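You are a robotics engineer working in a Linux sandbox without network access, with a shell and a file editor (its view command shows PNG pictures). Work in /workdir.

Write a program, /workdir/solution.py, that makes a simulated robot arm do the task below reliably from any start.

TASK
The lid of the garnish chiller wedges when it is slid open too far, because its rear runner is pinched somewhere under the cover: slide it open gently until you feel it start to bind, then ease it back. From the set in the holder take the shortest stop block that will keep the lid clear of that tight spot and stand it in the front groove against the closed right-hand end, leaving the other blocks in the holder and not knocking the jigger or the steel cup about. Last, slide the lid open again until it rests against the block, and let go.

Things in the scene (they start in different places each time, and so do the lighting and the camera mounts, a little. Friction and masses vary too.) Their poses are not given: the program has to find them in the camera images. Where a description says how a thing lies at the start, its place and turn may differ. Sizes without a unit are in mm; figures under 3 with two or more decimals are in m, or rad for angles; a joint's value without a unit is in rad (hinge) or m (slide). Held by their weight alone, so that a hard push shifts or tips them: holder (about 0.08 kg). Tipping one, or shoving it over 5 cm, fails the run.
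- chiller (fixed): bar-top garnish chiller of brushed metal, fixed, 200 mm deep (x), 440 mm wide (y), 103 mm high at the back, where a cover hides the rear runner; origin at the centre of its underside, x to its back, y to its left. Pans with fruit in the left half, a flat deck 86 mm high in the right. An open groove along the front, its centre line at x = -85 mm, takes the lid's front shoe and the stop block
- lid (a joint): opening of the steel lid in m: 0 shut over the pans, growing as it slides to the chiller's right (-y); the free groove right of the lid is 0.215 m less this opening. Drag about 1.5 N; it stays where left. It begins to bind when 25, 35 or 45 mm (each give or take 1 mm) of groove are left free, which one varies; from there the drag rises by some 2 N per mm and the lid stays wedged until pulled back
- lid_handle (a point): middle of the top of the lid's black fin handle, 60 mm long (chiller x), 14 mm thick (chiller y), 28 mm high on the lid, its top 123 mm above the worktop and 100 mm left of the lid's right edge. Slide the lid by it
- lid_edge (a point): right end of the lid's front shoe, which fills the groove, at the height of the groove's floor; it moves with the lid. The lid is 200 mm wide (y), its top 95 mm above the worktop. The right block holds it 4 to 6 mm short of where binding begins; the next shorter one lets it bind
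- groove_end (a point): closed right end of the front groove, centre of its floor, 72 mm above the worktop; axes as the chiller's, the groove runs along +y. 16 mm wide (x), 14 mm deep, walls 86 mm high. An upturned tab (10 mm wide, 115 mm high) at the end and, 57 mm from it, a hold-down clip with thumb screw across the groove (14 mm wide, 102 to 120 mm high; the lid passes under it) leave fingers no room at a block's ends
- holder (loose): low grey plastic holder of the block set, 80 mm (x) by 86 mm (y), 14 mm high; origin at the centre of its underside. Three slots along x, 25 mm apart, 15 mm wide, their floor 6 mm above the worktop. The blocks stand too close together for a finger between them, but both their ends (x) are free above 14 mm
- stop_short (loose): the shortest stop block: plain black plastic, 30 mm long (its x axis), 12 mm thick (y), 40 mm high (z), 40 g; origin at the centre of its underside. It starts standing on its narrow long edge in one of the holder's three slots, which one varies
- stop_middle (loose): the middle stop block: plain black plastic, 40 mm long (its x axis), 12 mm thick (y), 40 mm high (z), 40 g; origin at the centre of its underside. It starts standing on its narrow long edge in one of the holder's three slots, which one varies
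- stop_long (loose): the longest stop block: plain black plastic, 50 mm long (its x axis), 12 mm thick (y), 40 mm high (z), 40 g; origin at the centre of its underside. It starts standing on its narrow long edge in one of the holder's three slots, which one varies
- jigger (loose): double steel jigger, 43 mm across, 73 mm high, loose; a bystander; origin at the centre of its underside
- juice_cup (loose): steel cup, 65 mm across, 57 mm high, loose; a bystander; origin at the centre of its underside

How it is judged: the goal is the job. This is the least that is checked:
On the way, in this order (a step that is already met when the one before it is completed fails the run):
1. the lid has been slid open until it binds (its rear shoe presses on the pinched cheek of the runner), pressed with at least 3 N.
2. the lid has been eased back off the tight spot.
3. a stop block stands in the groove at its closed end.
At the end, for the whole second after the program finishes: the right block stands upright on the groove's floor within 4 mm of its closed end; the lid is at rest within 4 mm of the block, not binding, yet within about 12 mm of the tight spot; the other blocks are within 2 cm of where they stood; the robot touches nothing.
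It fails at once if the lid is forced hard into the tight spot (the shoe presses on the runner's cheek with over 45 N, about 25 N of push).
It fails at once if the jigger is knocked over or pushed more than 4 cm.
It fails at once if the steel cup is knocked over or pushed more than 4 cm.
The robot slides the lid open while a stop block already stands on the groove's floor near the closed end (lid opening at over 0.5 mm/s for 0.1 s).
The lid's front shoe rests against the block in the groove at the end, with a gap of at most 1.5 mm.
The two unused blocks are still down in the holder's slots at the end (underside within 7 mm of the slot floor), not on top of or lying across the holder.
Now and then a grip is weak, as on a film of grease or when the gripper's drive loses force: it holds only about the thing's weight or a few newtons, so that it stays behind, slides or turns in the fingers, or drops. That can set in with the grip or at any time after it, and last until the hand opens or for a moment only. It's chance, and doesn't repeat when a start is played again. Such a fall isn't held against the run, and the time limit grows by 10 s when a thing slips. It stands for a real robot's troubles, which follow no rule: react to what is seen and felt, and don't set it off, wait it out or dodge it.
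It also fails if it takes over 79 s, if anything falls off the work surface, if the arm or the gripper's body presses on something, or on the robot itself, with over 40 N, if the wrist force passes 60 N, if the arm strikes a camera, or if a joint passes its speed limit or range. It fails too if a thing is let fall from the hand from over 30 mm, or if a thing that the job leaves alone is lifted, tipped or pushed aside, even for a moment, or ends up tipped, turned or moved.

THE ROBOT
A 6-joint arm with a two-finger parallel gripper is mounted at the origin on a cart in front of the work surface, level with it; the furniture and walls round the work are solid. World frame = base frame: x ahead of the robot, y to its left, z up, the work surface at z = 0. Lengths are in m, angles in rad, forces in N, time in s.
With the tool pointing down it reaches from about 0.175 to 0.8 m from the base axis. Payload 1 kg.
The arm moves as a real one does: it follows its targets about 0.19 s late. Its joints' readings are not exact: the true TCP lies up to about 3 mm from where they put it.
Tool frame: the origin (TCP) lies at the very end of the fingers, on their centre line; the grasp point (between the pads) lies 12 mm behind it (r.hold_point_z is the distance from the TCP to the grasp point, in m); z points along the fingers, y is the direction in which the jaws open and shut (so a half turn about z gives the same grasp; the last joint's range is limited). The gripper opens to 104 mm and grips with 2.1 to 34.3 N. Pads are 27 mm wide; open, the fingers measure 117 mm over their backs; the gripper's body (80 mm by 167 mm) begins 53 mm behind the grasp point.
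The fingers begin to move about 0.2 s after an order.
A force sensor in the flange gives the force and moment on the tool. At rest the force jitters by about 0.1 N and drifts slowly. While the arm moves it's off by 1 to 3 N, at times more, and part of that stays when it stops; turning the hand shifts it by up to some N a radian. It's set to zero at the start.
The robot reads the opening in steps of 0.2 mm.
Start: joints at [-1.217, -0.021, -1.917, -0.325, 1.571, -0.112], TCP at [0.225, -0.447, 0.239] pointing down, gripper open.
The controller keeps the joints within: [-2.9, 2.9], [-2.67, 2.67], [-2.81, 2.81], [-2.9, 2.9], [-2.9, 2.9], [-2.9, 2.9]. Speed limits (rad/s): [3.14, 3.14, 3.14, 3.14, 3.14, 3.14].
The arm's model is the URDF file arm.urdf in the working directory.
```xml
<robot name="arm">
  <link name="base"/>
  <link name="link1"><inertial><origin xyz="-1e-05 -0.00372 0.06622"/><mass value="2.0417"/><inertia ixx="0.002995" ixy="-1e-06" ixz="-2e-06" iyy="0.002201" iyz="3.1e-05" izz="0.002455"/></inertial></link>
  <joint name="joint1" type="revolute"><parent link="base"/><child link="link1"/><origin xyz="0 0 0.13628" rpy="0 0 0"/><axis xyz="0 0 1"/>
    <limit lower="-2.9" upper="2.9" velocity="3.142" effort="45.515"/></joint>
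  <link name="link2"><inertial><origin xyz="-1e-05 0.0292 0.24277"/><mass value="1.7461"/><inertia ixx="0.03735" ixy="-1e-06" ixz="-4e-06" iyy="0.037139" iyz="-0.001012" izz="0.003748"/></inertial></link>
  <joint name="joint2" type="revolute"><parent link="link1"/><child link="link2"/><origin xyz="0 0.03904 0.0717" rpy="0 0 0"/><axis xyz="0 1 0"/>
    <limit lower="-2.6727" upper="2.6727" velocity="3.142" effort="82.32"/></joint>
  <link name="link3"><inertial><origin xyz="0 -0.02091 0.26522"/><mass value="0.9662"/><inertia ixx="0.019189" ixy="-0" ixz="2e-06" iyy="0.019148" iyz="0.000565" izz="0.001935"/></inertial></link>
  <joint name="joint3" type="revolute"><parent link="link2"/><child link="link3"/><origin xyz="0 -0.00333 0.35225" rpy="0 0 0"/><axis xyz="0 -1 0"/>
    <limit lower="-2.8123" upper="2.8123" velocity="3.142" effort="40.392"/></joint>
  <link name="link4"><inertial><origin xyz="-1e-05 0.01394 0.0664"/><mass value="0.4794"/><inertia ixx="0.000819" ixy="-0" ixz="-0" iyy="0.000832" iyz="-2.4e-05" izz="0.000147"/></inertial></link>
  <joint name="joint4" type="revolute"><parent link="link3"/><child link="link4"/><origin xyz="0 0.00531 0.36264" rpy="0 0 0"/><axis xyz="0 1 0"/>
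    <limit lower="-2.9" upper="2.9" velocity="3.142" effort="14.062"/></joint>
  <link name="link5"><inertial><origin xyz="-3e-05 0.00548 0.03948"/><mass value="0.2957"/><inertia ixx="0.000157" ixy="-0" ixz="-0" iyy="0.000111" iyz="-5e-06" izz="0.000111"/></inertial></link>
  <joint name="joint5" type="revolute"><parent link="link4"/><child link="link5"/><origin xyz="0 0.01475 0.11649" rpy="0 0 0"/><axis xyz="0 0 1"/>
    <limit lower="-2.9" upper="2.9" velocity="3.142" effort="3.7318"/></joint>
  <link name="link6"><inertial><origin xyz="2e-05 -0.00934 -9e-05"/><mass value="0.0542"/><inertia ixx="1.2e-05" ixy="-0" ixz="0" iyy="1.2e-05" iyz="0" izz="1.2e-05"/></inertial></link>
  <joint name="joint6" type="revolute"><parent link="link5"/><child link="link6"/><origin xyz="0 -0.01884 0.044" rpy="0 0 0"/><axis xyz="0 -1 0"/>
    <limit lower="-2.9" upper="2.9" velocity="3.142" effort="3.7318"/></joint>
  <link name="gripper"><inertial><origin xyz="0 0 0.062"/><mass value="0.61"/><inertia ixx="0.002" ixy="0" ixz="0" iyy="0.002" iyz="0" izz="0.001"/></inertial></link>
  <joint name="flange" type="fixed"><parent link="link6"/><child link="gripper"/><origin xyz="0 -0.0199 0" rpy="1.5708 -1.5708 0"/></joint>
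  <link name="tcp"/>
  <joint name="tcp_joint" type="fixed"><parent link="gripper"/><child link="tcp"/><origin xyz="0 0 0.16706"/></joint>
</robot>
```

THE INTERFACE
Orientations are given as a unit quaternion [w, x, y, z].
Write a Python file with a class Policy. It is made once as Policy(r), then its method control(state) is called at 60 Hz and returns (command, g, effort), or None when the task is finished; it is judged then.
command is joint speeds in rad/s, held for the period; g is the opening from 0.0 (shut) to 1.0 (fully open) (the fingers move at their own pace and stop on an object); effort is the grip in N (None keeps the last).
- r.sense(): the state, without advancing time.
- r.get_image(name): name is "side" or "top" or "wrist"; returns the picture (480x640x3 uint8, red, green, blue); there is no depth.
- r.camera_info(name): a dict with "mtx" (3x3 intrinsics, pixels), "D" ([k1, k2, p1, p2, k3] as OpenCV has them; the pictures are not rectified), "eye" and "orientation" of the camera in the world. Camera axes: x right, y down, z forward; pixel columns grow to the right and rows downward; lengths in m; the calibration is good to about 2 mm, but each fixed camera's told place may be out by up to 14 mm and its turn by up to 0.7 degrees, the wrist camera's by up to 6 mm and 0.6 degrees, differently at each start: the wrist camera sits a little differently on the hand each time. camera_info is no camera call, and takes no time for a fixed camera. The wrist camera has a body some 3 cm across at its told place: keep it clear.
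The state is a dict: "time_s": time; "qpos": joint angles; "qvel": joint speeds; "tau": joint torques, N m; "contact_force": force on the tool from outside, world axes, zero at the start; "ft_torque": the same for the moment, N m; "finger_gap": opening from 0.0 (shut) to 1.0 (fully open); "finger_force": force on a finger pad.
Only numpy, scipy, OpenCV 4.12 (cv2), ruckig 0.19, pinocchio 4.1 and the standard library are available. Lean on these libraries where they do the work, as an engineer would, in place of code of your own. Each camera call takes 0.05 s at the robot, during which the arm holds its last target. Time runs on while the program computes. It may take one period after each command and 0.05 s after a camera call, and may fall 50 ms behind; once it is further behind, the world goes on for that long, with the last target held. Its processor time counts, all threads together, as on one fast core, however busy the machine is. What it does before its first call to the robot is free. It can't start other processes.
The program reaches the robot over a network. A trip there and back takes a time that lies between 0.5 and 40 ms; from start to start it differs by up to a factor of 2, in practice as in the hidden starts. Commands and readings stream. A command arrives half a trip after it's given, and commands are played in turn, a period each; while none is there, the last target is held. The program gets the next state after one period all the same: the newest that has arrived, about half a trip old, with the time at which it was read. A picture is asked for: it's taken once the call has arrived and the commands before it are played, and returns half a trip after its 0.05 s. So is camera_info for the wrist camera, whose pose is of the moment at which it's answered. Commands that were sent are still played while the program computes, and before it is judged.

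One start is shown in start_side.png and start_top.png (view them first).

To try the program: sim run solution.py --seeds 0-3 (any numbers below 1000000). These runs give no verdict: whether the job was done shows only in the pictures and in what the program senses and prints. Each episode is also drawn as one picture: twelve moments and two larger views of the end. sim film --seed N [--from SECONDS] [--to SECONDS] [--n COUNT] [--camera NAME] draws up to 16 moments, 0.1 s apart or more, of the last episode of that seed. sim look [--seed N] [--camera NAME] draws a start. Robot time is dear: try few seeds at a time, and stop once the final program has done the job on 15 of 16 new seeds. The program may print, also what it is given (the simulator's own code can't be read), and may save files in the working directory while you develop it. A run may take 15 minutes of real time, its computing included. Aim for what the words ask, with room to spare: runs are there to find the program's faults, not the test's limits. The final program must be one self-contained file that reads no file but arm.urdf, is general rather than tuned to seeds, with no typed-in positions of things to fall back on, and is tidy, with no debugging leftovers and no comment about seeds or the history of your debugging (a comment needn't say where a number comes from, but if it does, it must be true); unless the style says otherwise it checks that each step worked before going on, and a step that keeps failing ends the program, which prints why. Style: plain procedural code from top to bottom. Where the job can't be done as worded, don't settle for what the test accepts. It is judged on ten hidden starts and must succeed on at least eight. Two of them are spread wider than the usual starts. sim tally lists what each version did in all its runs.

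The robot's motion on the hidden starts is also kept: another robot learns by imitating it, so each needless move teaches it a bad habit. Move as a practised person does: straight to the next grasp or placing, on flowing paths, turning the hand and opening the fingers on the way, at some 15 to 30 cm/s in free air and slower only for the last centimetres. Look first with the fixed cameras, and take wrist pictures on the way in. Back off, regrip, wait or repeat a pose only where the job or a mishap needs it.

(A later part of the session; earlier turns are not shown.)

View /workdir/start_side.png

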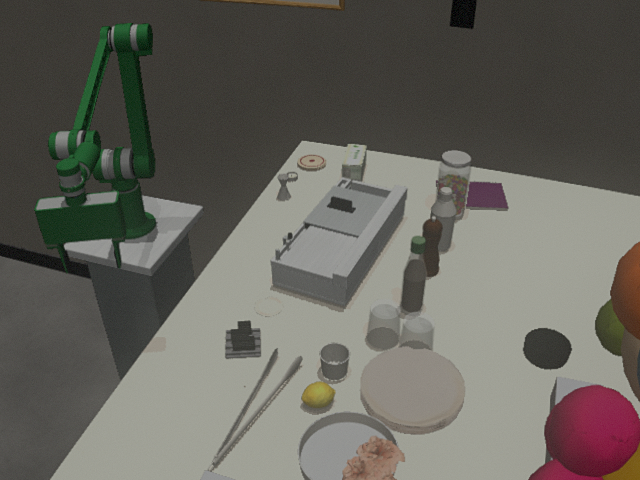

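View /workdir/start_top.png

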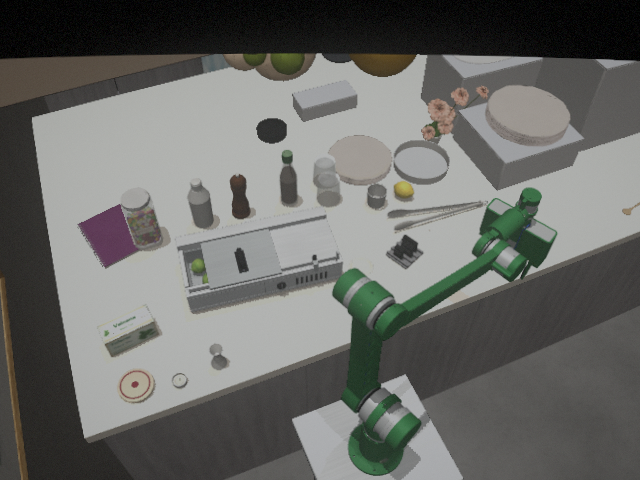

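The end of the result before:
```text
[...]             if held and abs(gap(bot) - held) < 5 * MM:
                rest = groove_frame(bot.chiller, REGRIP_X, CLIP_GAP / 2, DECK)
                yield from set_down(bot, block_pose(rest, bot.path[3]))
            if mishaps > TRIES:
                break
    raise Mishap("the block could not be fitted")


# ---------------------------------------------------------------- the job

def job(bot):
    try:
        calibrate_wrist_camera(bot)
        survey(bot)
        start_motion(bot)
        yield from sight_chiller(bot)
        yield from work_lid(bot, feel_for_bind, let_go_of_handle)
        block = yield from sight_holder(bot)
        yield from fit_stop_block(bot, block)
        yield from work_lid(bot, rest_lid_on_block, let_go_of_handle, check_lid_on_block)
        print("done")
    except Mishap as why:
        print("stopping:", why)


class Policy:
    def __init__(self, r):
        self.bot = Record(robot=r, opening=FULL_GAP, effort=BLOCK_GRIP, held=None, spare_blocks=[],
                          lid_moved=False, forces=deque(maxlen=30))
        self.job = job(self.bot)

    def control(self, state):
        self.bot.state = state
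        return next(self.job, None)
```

```bash
cd /workdir && export OMP_NUM_THREADS=1 OPENBLAS_NUM_THREADS=1; python3 dev/an.py 968932; ls pics | tail -12; sim tally | tail -30; cat dev/an.py | head -80
```

```text
  0.00 sight_chiller/swoop [ 224.1 -444.5  235.1] [0. 0. 0.] gap 104.0
  2.62 work_lid/take_handle/swoop [490.7  11.4 229.1] [-3.4  0.9 -0.3] gap 44.0
  3.63 work_lid/take_handle/grip [544.1 131.1 112.4] [-4.  -0.3 -0. ] gap 44.0
  4.05 work_lid/feel_for_bind/slide_open/push [545.2 128.4 104.6] [-6.5  0.1  3.1] gap 13.9
  5.73 work_lid/feel_for_bind/move [544.4  24.4 104.4] [-11.1   6.4   9.3] gap 14.1
  6.30 work_lid/let_go_of_handle/release [544.6  44.  104.2] [-4.9 -2.2  3.3] gap 14.1
  6.53 work_lid/let_go_of_handle/rise [544.4  55.8 103.9] [-3.3  0.6  0.4] gap 16.0
  6.80 sight_holder/swoop [542.5  58.9 105. ] [-3.3  0.3 -1.6] gap 43.8
  8.67 sight_holder [ 451.3 -302.   160.6] [-0.4 -5.4  0.4] gap 70.1
  8.75 sight_holder/swoop [ 445.8 -321.6  160.7] [ 1.  -5.3  0.9] gap 70.1
  8.85 sight_holder [ 440.8 -338.3  160.7] [ 1.2 -2.6  0.4] gap 70.1
  9.05 fit_stop_block/pick/swoop [ 434.9 -358.1  159.8] [-0.2 -3.9  0.2] gap 70.1
 10.07 fit_stop_block/pick/grip [ 448.2 -341.1   28.3] [ 0.7 -3.8  0.7] gap 70.1
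 10.44 fit_stop_block/set_down/rise [ 447.7 -341.1   25.1] [ 0.5 -3.6  1.1] gap 50.1
 10.79 fit_stop_block/set_down/swoop [ 445.1 -340.6   34.2] [ 0.6 -2.9 -0.8] gap 50.1
 12.24 fit_stop_block/set_down/push [ 531.3 -123.6  158.1] [-3.1  0.7 -1.4] gap 50.1
 13.24 fit_stop_block/set_down/release [548.1 -92.8 104.9] [-5.2  0.8  3.9] gap 50.1
 13.47 fit_stop_block/take_by_faces/move [548.6 -92.8 104.6] [-3.3  0.1 -0. ] gap 52.0
 14.75 fit_stop_block/take_by_faces/grip [547.5 -93.4 103.8] [ 0.8 -1.3  0.3] gap 74.1
 15.27 fit_stop_block/put_in_groove/rise [549.5 -92.5 104.4] [ 0.9 -1.8 -0.4] gap 12.0
 15.37 fit_stop_block/put_in_groove/move [549.6 -92.4 104.4] [ 0.6 -1.5 -0.7] gap 12.0
 16.23 fit_stop_block/put_in_groove/push [489.8 -91.9 111.5] [ 1.1 -1.3 -0.2] gap 12.0
 17.65 fit_stop_block/put_in_groove/send [488.5 -93.3  90.3] [-1.3  2.7  4.2] gap 12.0
 17.83 fit_stop_block/put_in_groove/release [488.5 -93.3  90.3] [-3.3  5.6  6.3] gap 12.0
 18.07 fit_stop_block/check_block_in_groove/rise [488.  -94.9  90.3] [ 0.8 -0.9  0.5] gap 14.1
 18.38 work_lid/take_handle/swoop [487.  -93.9  96.9] [-0.2 -0.3 -1.3] gap 44.0
 20.04 work_lid/take_handle/grip [545.3  56.6 112.6] [-3.2  1.3 -0.4] gap 44.0
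 20.46 work_lid/rest_lid_on_block/slide_open/push [545.   55.  103.6] [-5.6  1.   2.7] gap 13.9
 21.59 work_lid/rest_lid_on_block/send [544.9  30.8 103.5] [-10.5   6.3   8.5] gap 14.1
 21.79 work_lid/let_go_of_handle/release [544.9  30.8 103.4] [-10.2   8.9   8.3] gap 14.1
 22.02 work_lid/let_go_of_handle/rise [544.7  29.9 103.3] [-4.   0.3  1.1] gap 16.0
 22.29 work_lid/check_lid_on_block/move [542.7  28.6 103.9] [-3.2  0.6 -1. ] gap 43.8
slow ticks [(0.0, 558), (2.6, 71), (3.4, 31), (8.7, 44), (8.8, 32), (8.8, 212), (9.0, 27), (9.1, 12), (9.6, 38), (14.7, 28), (18.4, 25), (19.7, 33)]
0 calibrate_wrist_camera t 0.01 x [-0.63 -0.58 -0.88  6.2   2.76 -1.62] sup [0.85] 8
1 fit_chiller t 0.07 x [-1.96  4.59 -1.18 -5.75 -3.11] sup [0.78 1.   0.96 1.  ] 16
2 fit_chiller t 2.62 x [-0.03  0.2  -1.05 -7.25  0.31] sup [0.92 0.9  0.67 1.  ] 12
3 fit_chiller t 3.38 x [ 0.07 -0.34  2.23  2.   -0.  ] sup [1.   0.   0.96 0.92] 16
4 fit_holder t 8.67 x [ 1.82 -0.39  2.11  1.48 -1.85 -1.06 -2.02 -0.01 -0.08 -0.01] sup [0.87 0.96 0.59 0.94] 18
5 fit_holder t 8.85 x [ 2.09  0.53  1.72 -1.57 -1.52 -2.16 -2.    0.14 -0.09  0.08] sup [0.93 0.8  1.   0.97] 16
6 fit_holder t 9.62 x [-0.1   0.94 -1.1   8.1   0.01 -0.27 -0.01  0.   -0.1  -0.2 ] sup [0.92 0.86 0.98 1.  ] 16
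7 fit_block t 14.66 x [ 2.16  0.32  0.79  2.02 -5.36 -2.37] sup [1.] 9
8 fit_chiller t 14.66 x [ 0.5   1.02 -0.42  0.5   0.  ] sup [0.34 0.   0.   0.  ] 8
9 fit_block t 18.38 x [  0.57   0.43   1.26  -4.52 -11.67   5.48] sup [0.98] 12
10 fit_chiller t 19.69 x [-0.27  1.   -0.61  2.18 -2.65] sup [0.88 0.5  0.71 0.94] 17
11 fit_chiller t 22.71 x [-0.05  0.    0.26 -0.29  0.82] sup [0.91 0.   0.96 0.96] 11
look_22.png
look_23.png
look_24.png
look_25.png
look_26.png
look_3.png
look_4.png
look_5.png
look_6.png
look_7.png
look_8.png
look_9.png
version 1, dev/probe0.py: 2 runs, on seeds 0-1; peak wrist force 0 N, highest fall 0 mm, largest shift of a thing to be left alone 0 mm
version 2, dev/probe1.py: 2 runs, on seeds 0-1; peak wrist force 2 N, highest fall 0 mm, largest shift of a thing to be left alone 0 mm
version 3, dev/rec.py: 2 runs, on seeds 0; peak wrist force 21 N, highest fall 0 mm, largest shift of a thing to be left alone 0 mm
version 4, dev/rec.py: 7 runs, on seeds 1-7; peak wrist force 28 N, highest fall 0 mm, largest shift of a thing to be left alone 0 mm
version 5, dev/drop.py: 2 runs, on seeds 8-9; peak wrist force 27 N, highest fall 106 mm, largest shift of a thing to be left alone 0 mm
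version 6, dev/rec.py: 4 runs, on seeds 31,38,55,58; peak wrist force 17 N, highest fall 0 mm, largest shift of a thing to be left alone 0 mm
The program as it stands hasn't run.
import sys,glob,os;sys.path.insert(0,'dev')
from off import *
def load(k):
    fs=sorted(glob.glob('dev/d/r_*.pkl'),key=os.path.getmtime)
    return pickle.load(open(fs[int(k)] if len(k)<4 else f'dev/d/r_{k}.pkl','rb'))
def phases(R):
    w=None
    for l in R['log']:
        if l['w']!=w: w=l['w'];print('%6.2f'%l['st']['time_s'],w,(S.forward(l['st']['qpos'])[:3,3]*1000).round(1),l['st']['contact_force'].round(1),'gap %.1f'%(l['st']['finger_gap']*104))
    print('slow ticks',[(round(l['st']['time_s'],1),round(l['ms'])) for l in R['log'] if l['ms']>10])
def fits(R,name='dev/z.png',n=3,sel=None):
    ims=[]
    for i,f in enumerate(R['fits']):
        cam,im,a,b=R['pics'][f['pic']];print(i,f['who'],'t %.2f'%a['time_s'],'x',f['x']*1000,'sup',f['sup'],round(f['ms']))
        if name and (sel is None or i in sel):
            o=draw(im,S.make_lens(R[cam]),f['T'],f['scene'],f['clear']);cv2.putText(o,'%d %s'%(i,f['who']),(8,24),0,.8,(255,0,0),2);ims.append(o)
    if name:sheet(ims,name,n)
def trace(R,t0,t1,k=2):
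    C=R['bot']['chiller']
    for l in R['log'][::k]:
        st=l['st']
        if t0<=st['time_s']<=t1:
            p=S.local(C,S.forward(st['qpos'])[:3,3])*1000;r=S.local(C,l['ref'][:3])*1000
            print('%6.2f'%st['time_s'],p.round(1),'ref',r.round(1),'F',(st['contact_force']@C[:3,:3]).round(1),'gap %.1f %.1f'%(st['finger_gap']*104,st['finger_force']),l['w'].split('/')[-1])
if __name__=='__main__':
    R=load(sys.argv[1])
    if len(sys.argv)>2:trace(R,*map(float,sys.argv[2:4]),*map(int,sys.argv[4:]))
    else:phases(R);fits(R)
def best(R,name='dev/z.png',n=4,start=2):
    ims=[]
    for p in range(start,len(R['pics'])):
        fs=[f for f in R['fits'] if f['pic']==p];cam,im,a,b=R['pics'][p]
        if not fs:continue
        bl=[f for f in fs if f['who'] in('fit_block','support')]
        f=max(bl,key=lambda f:f['sup'][0]) if bl else fs[-1]
        print(p,'t %.1f'%a['time_s'],f['who'],[round(float(g['sup'][0]),2) for g in fs],(f['scene'][0][1][:3,3]*1000).round(1),f['scene'][0][1][2,:3].round(2))
        o=draw(im,S.make_lens(R[cam]),f['T'],f['scene'],f['clear'],k=.75);cv2.putText(o,'%d t%.1f %s'%(p,a['time_s'],f['who']),(8,24),0,.7,(255,0,0),2);ims.append(o)
    sheet(ims,name,n)
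```

```bash
cd /workdir && export OMP_NUM_THREADS=1 OPENBLAS_NUM_THREADS=1; python3 dev/an.py 968932 4.0 6.4 3; python3 dev/an.py 968932 20.4 22.1 3; ls pics | grep film
```

View /workdir/dev/z.png

```text
  4.02 [-29.9  42.6 105.4] ref [-30.1  42.4 104.8] F [-6.2  0.1  3.3] gap 13.9 10.0 grip
  4.07 [-29.9  42.6 105.3] ref [-30.1  42.3 104.8] F [-6.3 -0.1  3. ] gap 13.9 10.0 push
  4.12 [-29.9  42.6 105.4] ref [-30.2  41.4 104.8] F [-5.9 -0.3  3.1] gap 13.9 10.0 push
  4.17 [-29.9  42.6 105.3] ref [-30.2  38.5 104.8] F [-6.6  0.4  3.6] gap 13.9 10.0 push
  4.22 [-29.9  42.6 105.3] ref [-30.2  33.4 104.8] F [-7.2  0.4  4.5] gap 13.9 10.0 push
  4.27 [-29.9  42.6 105.3] ref [-30.2  26.6 104.8] F [-8.9  2.8  7. ] gap 13.9 10.0 push
  4.32 [-29.9  41.3 105.3] ref [-30.2  19.1 104.8] F [-9.   3.5  6.6] gap 14.1 10.0 push
  4.37 [-29.9  38.  105.3] ref [-30.2  11.6 104.8] F [-9.4  3.8  7.1] gap 14.1 10.0 push
  4.42 [-29.9  33.3 105.3] ref [-30.2   4.1 104.8] F [-9.8  2.6  7.9] gap 14.1 10.0 push
  4.47 [-29.9  27.5 105.3] ref [-30.3  -3.4 104.8] F [-10.    3.2   7.9] gap 14.1 10.0 push
  4.52 [-29.9  21.1 105.2] ref [-30.3 -10.9 104.8] F [-10.    3.2   8.4] gap 14.1 10.0 push
  4.57 [-29.9  14.2 105.2] ref [-30.3 -18.4 104.8] F [-10.5   3.9   8. ] gap 14.1 10.0 push
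  4.62 [-29.9   7.1 105.2] ref [-30.3 -25.9 104.8] F [-12.4   2.4   8.7] gap 14.1 10.0 push
  4.67 [-29.8  -0.3 105.2] ref [-30.3 -33.3 104.8] F [-11.5   2.6   9.3] gap 14.1 10.0 push
  4.72 [-29.8  -7.7 105.2] ref [-30.3 -39.9 104.8] F [-11.5   3.1   9.2] gap 13.9 10.0 push
  4.77 [-29.8 -15.1 105.2] ref [-30.3 -44.6 104.8] F [-12.6   2.8   9.2] gap 13.9 10.0 push
  4.82 [-29.8 -22.4 105.2] ref [-30.3 -47.4 104.8] F [-13.    2.7   9.8] gap 13.9 10.0 push
  4.87 [-29.9 -29.1 105.2] ref [-30.3 -49.5 104.8] F [-12.8   3.    9.6] gap 13.9 10.0 push
  4.92 [-29.9 -34.7 105.2] ref [-30.3 -52.1 104.8] F [-12.7   3.3  10. ] gap 13.9 10.0 push
  4.97 [-29.8 -39.3 105.2] ref [-30.3 -54.8 104.8] F [-12.    3.9   9.5] gap 13.9 10.0 push
  5.02 [-29.8 -43.  105.2] ref [-30.3 -56.5 104.8] F [-12.4   3.6   8.7] gap 13.9 10.0 push
  5.07 [-29.8 -46.4 105.2] ref [-30.3 -57.  104.8] F [-11.6   2.8   9.1] gap 13.9 10.0 push
  5.12 [-29.8 -49.2 105.2] ref [-30.3 -57.7 104.8] F [-12.    2.8   8.6] gap 13.9 10.0 push
  5.17 [-29.8 -51.4 105.2] ref [-30.3 -59.  104.8] F [-12.3   2.2   8.8] gap 13.9 10.0 push
  5.22 [-29.8 -53.1 105.2] ref [-30.3 -60.1 104.8] F [-11.7   1.3   8.7] gap 13.9 10.0 push
  5.27 [-29.8 -54.5 105.2] ref [-30.3 -60.7 104.8] F [-12.    1.8   8.9] gap 13.9 10.0 push
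  5.32 [-29.8 -55.8 105.2] ref [-30.3 -61.7 104.8] F [-11.9   1.8   9.6] gap 13.9 10.0 push
  5.37 [-29.8 -56.9 105.2] ref [-30.3 -62.7 104.8] F [-11.5   2.3   9. ] gap 13.9 10.0 push
  5.42 [-29.8 -58.  105.2] ref [-30.3 -63.7 104.8] F [-11.4   2.2   9.2] gap 13.9 10.0 push
  5.47 [-29.8 -59.  105.2] ref [-30.3 -64.7 104.8] F [-11.4   2.8   9.4] gap 13.9 10.0 push
  5.52 [-29.8 -59.9 105.2] ref [-30.3 -65.7 104.8] F [-11.4   2.6   9.3] gap 13.9 10.0 push
  5.57 [-29.8 -60.4 105.2] ref [-30.3 -66.7 104.8] F [-11.7   4.1   9.2] gap 13.9 10.0 push
  5.62 [-29.8 -60.7 105.2] ref [-30.3 -67.7 104.8] F [-11.5   5.3   9.2] gap 14.1 10.0 push
  5.67 [-29.8 -61.  105.2] ref [-30.3 -68.7 104.8] F [-11.1   5.6   8.8] gap 14.1 10.0 push
  5.72 [-29.8 -61.3 105.2] ref [-30.3 -69.7 104.8] F [-11.1   6.1   9.1] gap 14.1 10.0 push
  5.77 [-29.8 -61.6 105.2] ref [-30.3 -70.4 104.8] F [-10.6   6.8   9. ] gap 14.1 10.0 move
  5.82 [-29.8 -61.9 105.1] ref [-30.3 -70.  104.8] F [-10.6   7.8   8.5] gap 14.1 10.0 move
  5.87 [-29.8 -62.2 105.1] ref [-30.3 -67.4 104.8] F [-10.8   8.2   8.6] gap 14.1 10.0 move
  5.92 [-29.8 -62.3 105.1] ref [-30.3 -62.5 104.8] F [-11.3   8.1   8.9] gap 14.1 10.0 move
  5.97 [-29.8 -62.4 105.1] ref [-30.3 -55.7 104.8] F [-10.7   7.6   8.5] gap 14.1 10.0 move
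  6.02 [-29.8 -62.3 105.1] ref [-30.3 -47.9 104.8] F [-8.   4.5  5.8] gap 14.1 10.0 move
  6.07 [-29.8 -62.3 105.1] ref [-30.3 -40.4 104.8] F [-2.8  0.5  1.6] gap 13.9 10.0 move
  6.12 [-29.8 -62.2 105.1] ref [-30.3 -34.5 104.8] F [-5.1 -2.2  3.4] gap 14.1 10.0 move
  6.17 [-29.8 -59.3 105. ] ref [-30.3 -30.8 104.8] F [-4.8 -4.7  3.8] gap 14.1 10.0 move
  6.22 [-29.8 -51.5 105. ] ref [-30.3 -29.2 104.8] F [-4.2 -1.5  4.4] gap 14.1 10.0 move
  6.27 [-29.8 -45.3 105. ] ref [-30.3 -29.  104.8] F [-4.5 -2.1  2.9] gap 14.1 10.0 move
  6.32 [-29.8 -40.1 105. ] ref [-30.3 -29.  104.8] F [-4.7 -1.7  3.5] gap 14.1 10.0 release
  6.37 [-29.8 -36.2 105. ] ref [-30.3 -29.  104.8] F [-4.1 -0.9  3.7] gap 13.9 10.0 release
 20.44 [-29.5 -30.8 104.4] ref [-29.9 -30.7 103.7] F [-5.2  0.6  2.8] gap 13.9 10.0 grip
 20.49 [-29.5 -30.8 104.4] ref [-30.  -30.9 103.7] F [-5.5  0.8  3. ] gap 13.9 10.0 push
 20.54 [-29.5 -30.8 104.4] ref [-30.  -32.3 103.7] F [-4.6  0.3  2.7] gap 13.9 10.0 push
 20.59 [-29.5 -30.8 104.4] ref [-30.  -35.9 103.7] F [-5.5  0.4  3.1] gap 13.9 10.0 push
 20.64 [-29.4 -30.8 104.4] ref [-30.  -40.8 103.7] F [-6.7  1.4  4.6] gap 13.9 10.0 push
 20.69 [-29.4 -31.  104.4] ref [-29.9 -45.9 103.7] F [-8.6  3.3  6.9] gap 13.9 10.0 push
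 20.74 [-29.4 -33.1 104.3] ref [-29.9 -50.  103.7] F [-11.1   3.1   9.2] gap 13.9 10.0 push
 20.79 [-29.4 -36.2 104.3] ref [-29.9 -51.9 103.7] F [-11.9   2.8   9.5] gap 13.9 10.0 push
 20.84 [-29.4 -39.9 104.3] ref [-29.9 -51.9 103.7] F [-12.    2.5   8.7] gap 13.9 10.0 push
 20.89 [-29.4 -43.3 104.3] ref [-29.9 -51.  103.7] F [-12.    3.3   9.4] gap 13.9 10.0 push
 20.94 [-29.4 -45.8 104.3] ref [-29.9 -50.4 103.7] F [-11.5   2.5   9.6] gap 13.9 10.0 push
 20.99 [-29.4 -47.3 104.3] ref [-29.9 -51.2 103.7] F [-11.8   2.5   8.8] gap 13.9 10.0 push
 21.04 [-29.4 -48.  104.3] ref [-29.9 -52.8 103.7] F [-11.3   2.4   9.4] gap 13.9 10.0 push
 21.09 [-29.4 -48.6 104.3] ref [-29.9 -53.9 103.7] F [-11.5   3.3   9.3] gap 13.9 10.0 push
 21.14 [-29.4 -49.3 104.3] ref [-29.9 -54.3 103.7] F [-11.3   2.7   8.7] gap 13.9 10.0 push
 21.19 [-29.4 -50.2 104.3] ref [-29.9 -55.1 103.7] F [-11.6   2.3   8.7] gap 13.9 10.0 push
 21.24 [-29.4 -51.  104.3] ref [-29.9 -56.1 103.7] F [-11.4   2.9   8.9] gap 13.9 10.0 push
 21.29 [-29.4 -51.8 104.3] ref [-29.9 -57.1 103.7] F [-11.2   2.4   9. ] gap 13.9 10.0 push
 21.34 [-29.4 -52.7 104.3] ref [-29.9 -58.1 103.7] F [-11.6   2.8   8.5] gap 13.9 10.0 push
 21.39 [-29.4 -53.5 104.3] ref [-29.9 -59.1 103.7] F [-11.6   3.2   8.8] gap 13.9 10.0 push
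 21.44 [-29.4 -54.5 104.3] ref [-29.9 -60.1 103.7] F [-10.8   2.6   9.4] gap 13.9 10.0 push
 21.49 [-29.4 -55.  104.3] ref [-29.9 -61.1 103.7] F [-11.3   4.    9.1] gap 14.1 10.0 push
 21.54 [-29.4 -55.  104.3] ref [-29.9 -62.1 103.7] F [-10.9   5.    8.9] gap 14.1 10.0 push
 21.59 [-29.4 -55.  104.3] ref [-29.9 -63.1 103.7] F [-10.6   6.2   8.5] gap 14.1 10.0 send
 21.64 [-29.4 -55.  104.3] ref [-29.9 -63.6 103.7] F [-10.8   7.5   8.8] gap 14.1 10.0 send
 21.69 [-29.4 -55.  104.2] ref [-29.9 -62.5 103.7] F [-10.5   8.1   8.1] gap 14.1 10.0 send
 21.74 [-29.4 -55.  104.2] ref [-29.9 -60.  103.7] F [-10.4   9.    8.1] gap 14.1 10.0 send
 21.79 [-29.4 -55.  104.2] ref [-29.9 -57.2 103.7] F [-10.3   8.8   8.3] gap 14.1 10.0 release
 21.84 [-29.4 -55.  104.2] ref [-29.9 -55.4 103.7] F [-9.8  8.2  7.8] gap 14.1 10.0 release
 21.89 [-29.4 -55.  104.3] ref [-29.9 -55.  103.7] F [-8.5  6.1  7.1] gap 14.1 10.0 release
 21.94 [-29.4 -55.  104.3] ref [-29.9 -55.  103.7] F [-6.8  4.2  4.9] gap 14.1 10.0 release
 21.99 [-29.4 -55.  104.3] ref [-29.9 -55.  103.7] F [-4.2  3.4  2.7] gap 14.1 10.0 release
 22.04 [-29.7 -56.7 103.8] ref [-29.9 -55.  103.8] F [-4.3  0.2  0. ] gap 18.7 0.0 rise
 22.09 [-29.7 -57.2 103.6] ref [-29.9 -55.  104.9] F [-3.7  1.3  0.3] gap 29.7 0.0 rise
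film_13_2.png
film_13_3.png
film_13_4.png
film_13_5.png
film_13_6.png
film_13_7.png
film_15_8.png
film_15_9.png
film_16_31.png
film_17_38.png
film_18_55.png
film_19_58.png
film_4_0.png
film_4_1.png
film_5_0.png
film_6_0.png
film_7_1.png
```

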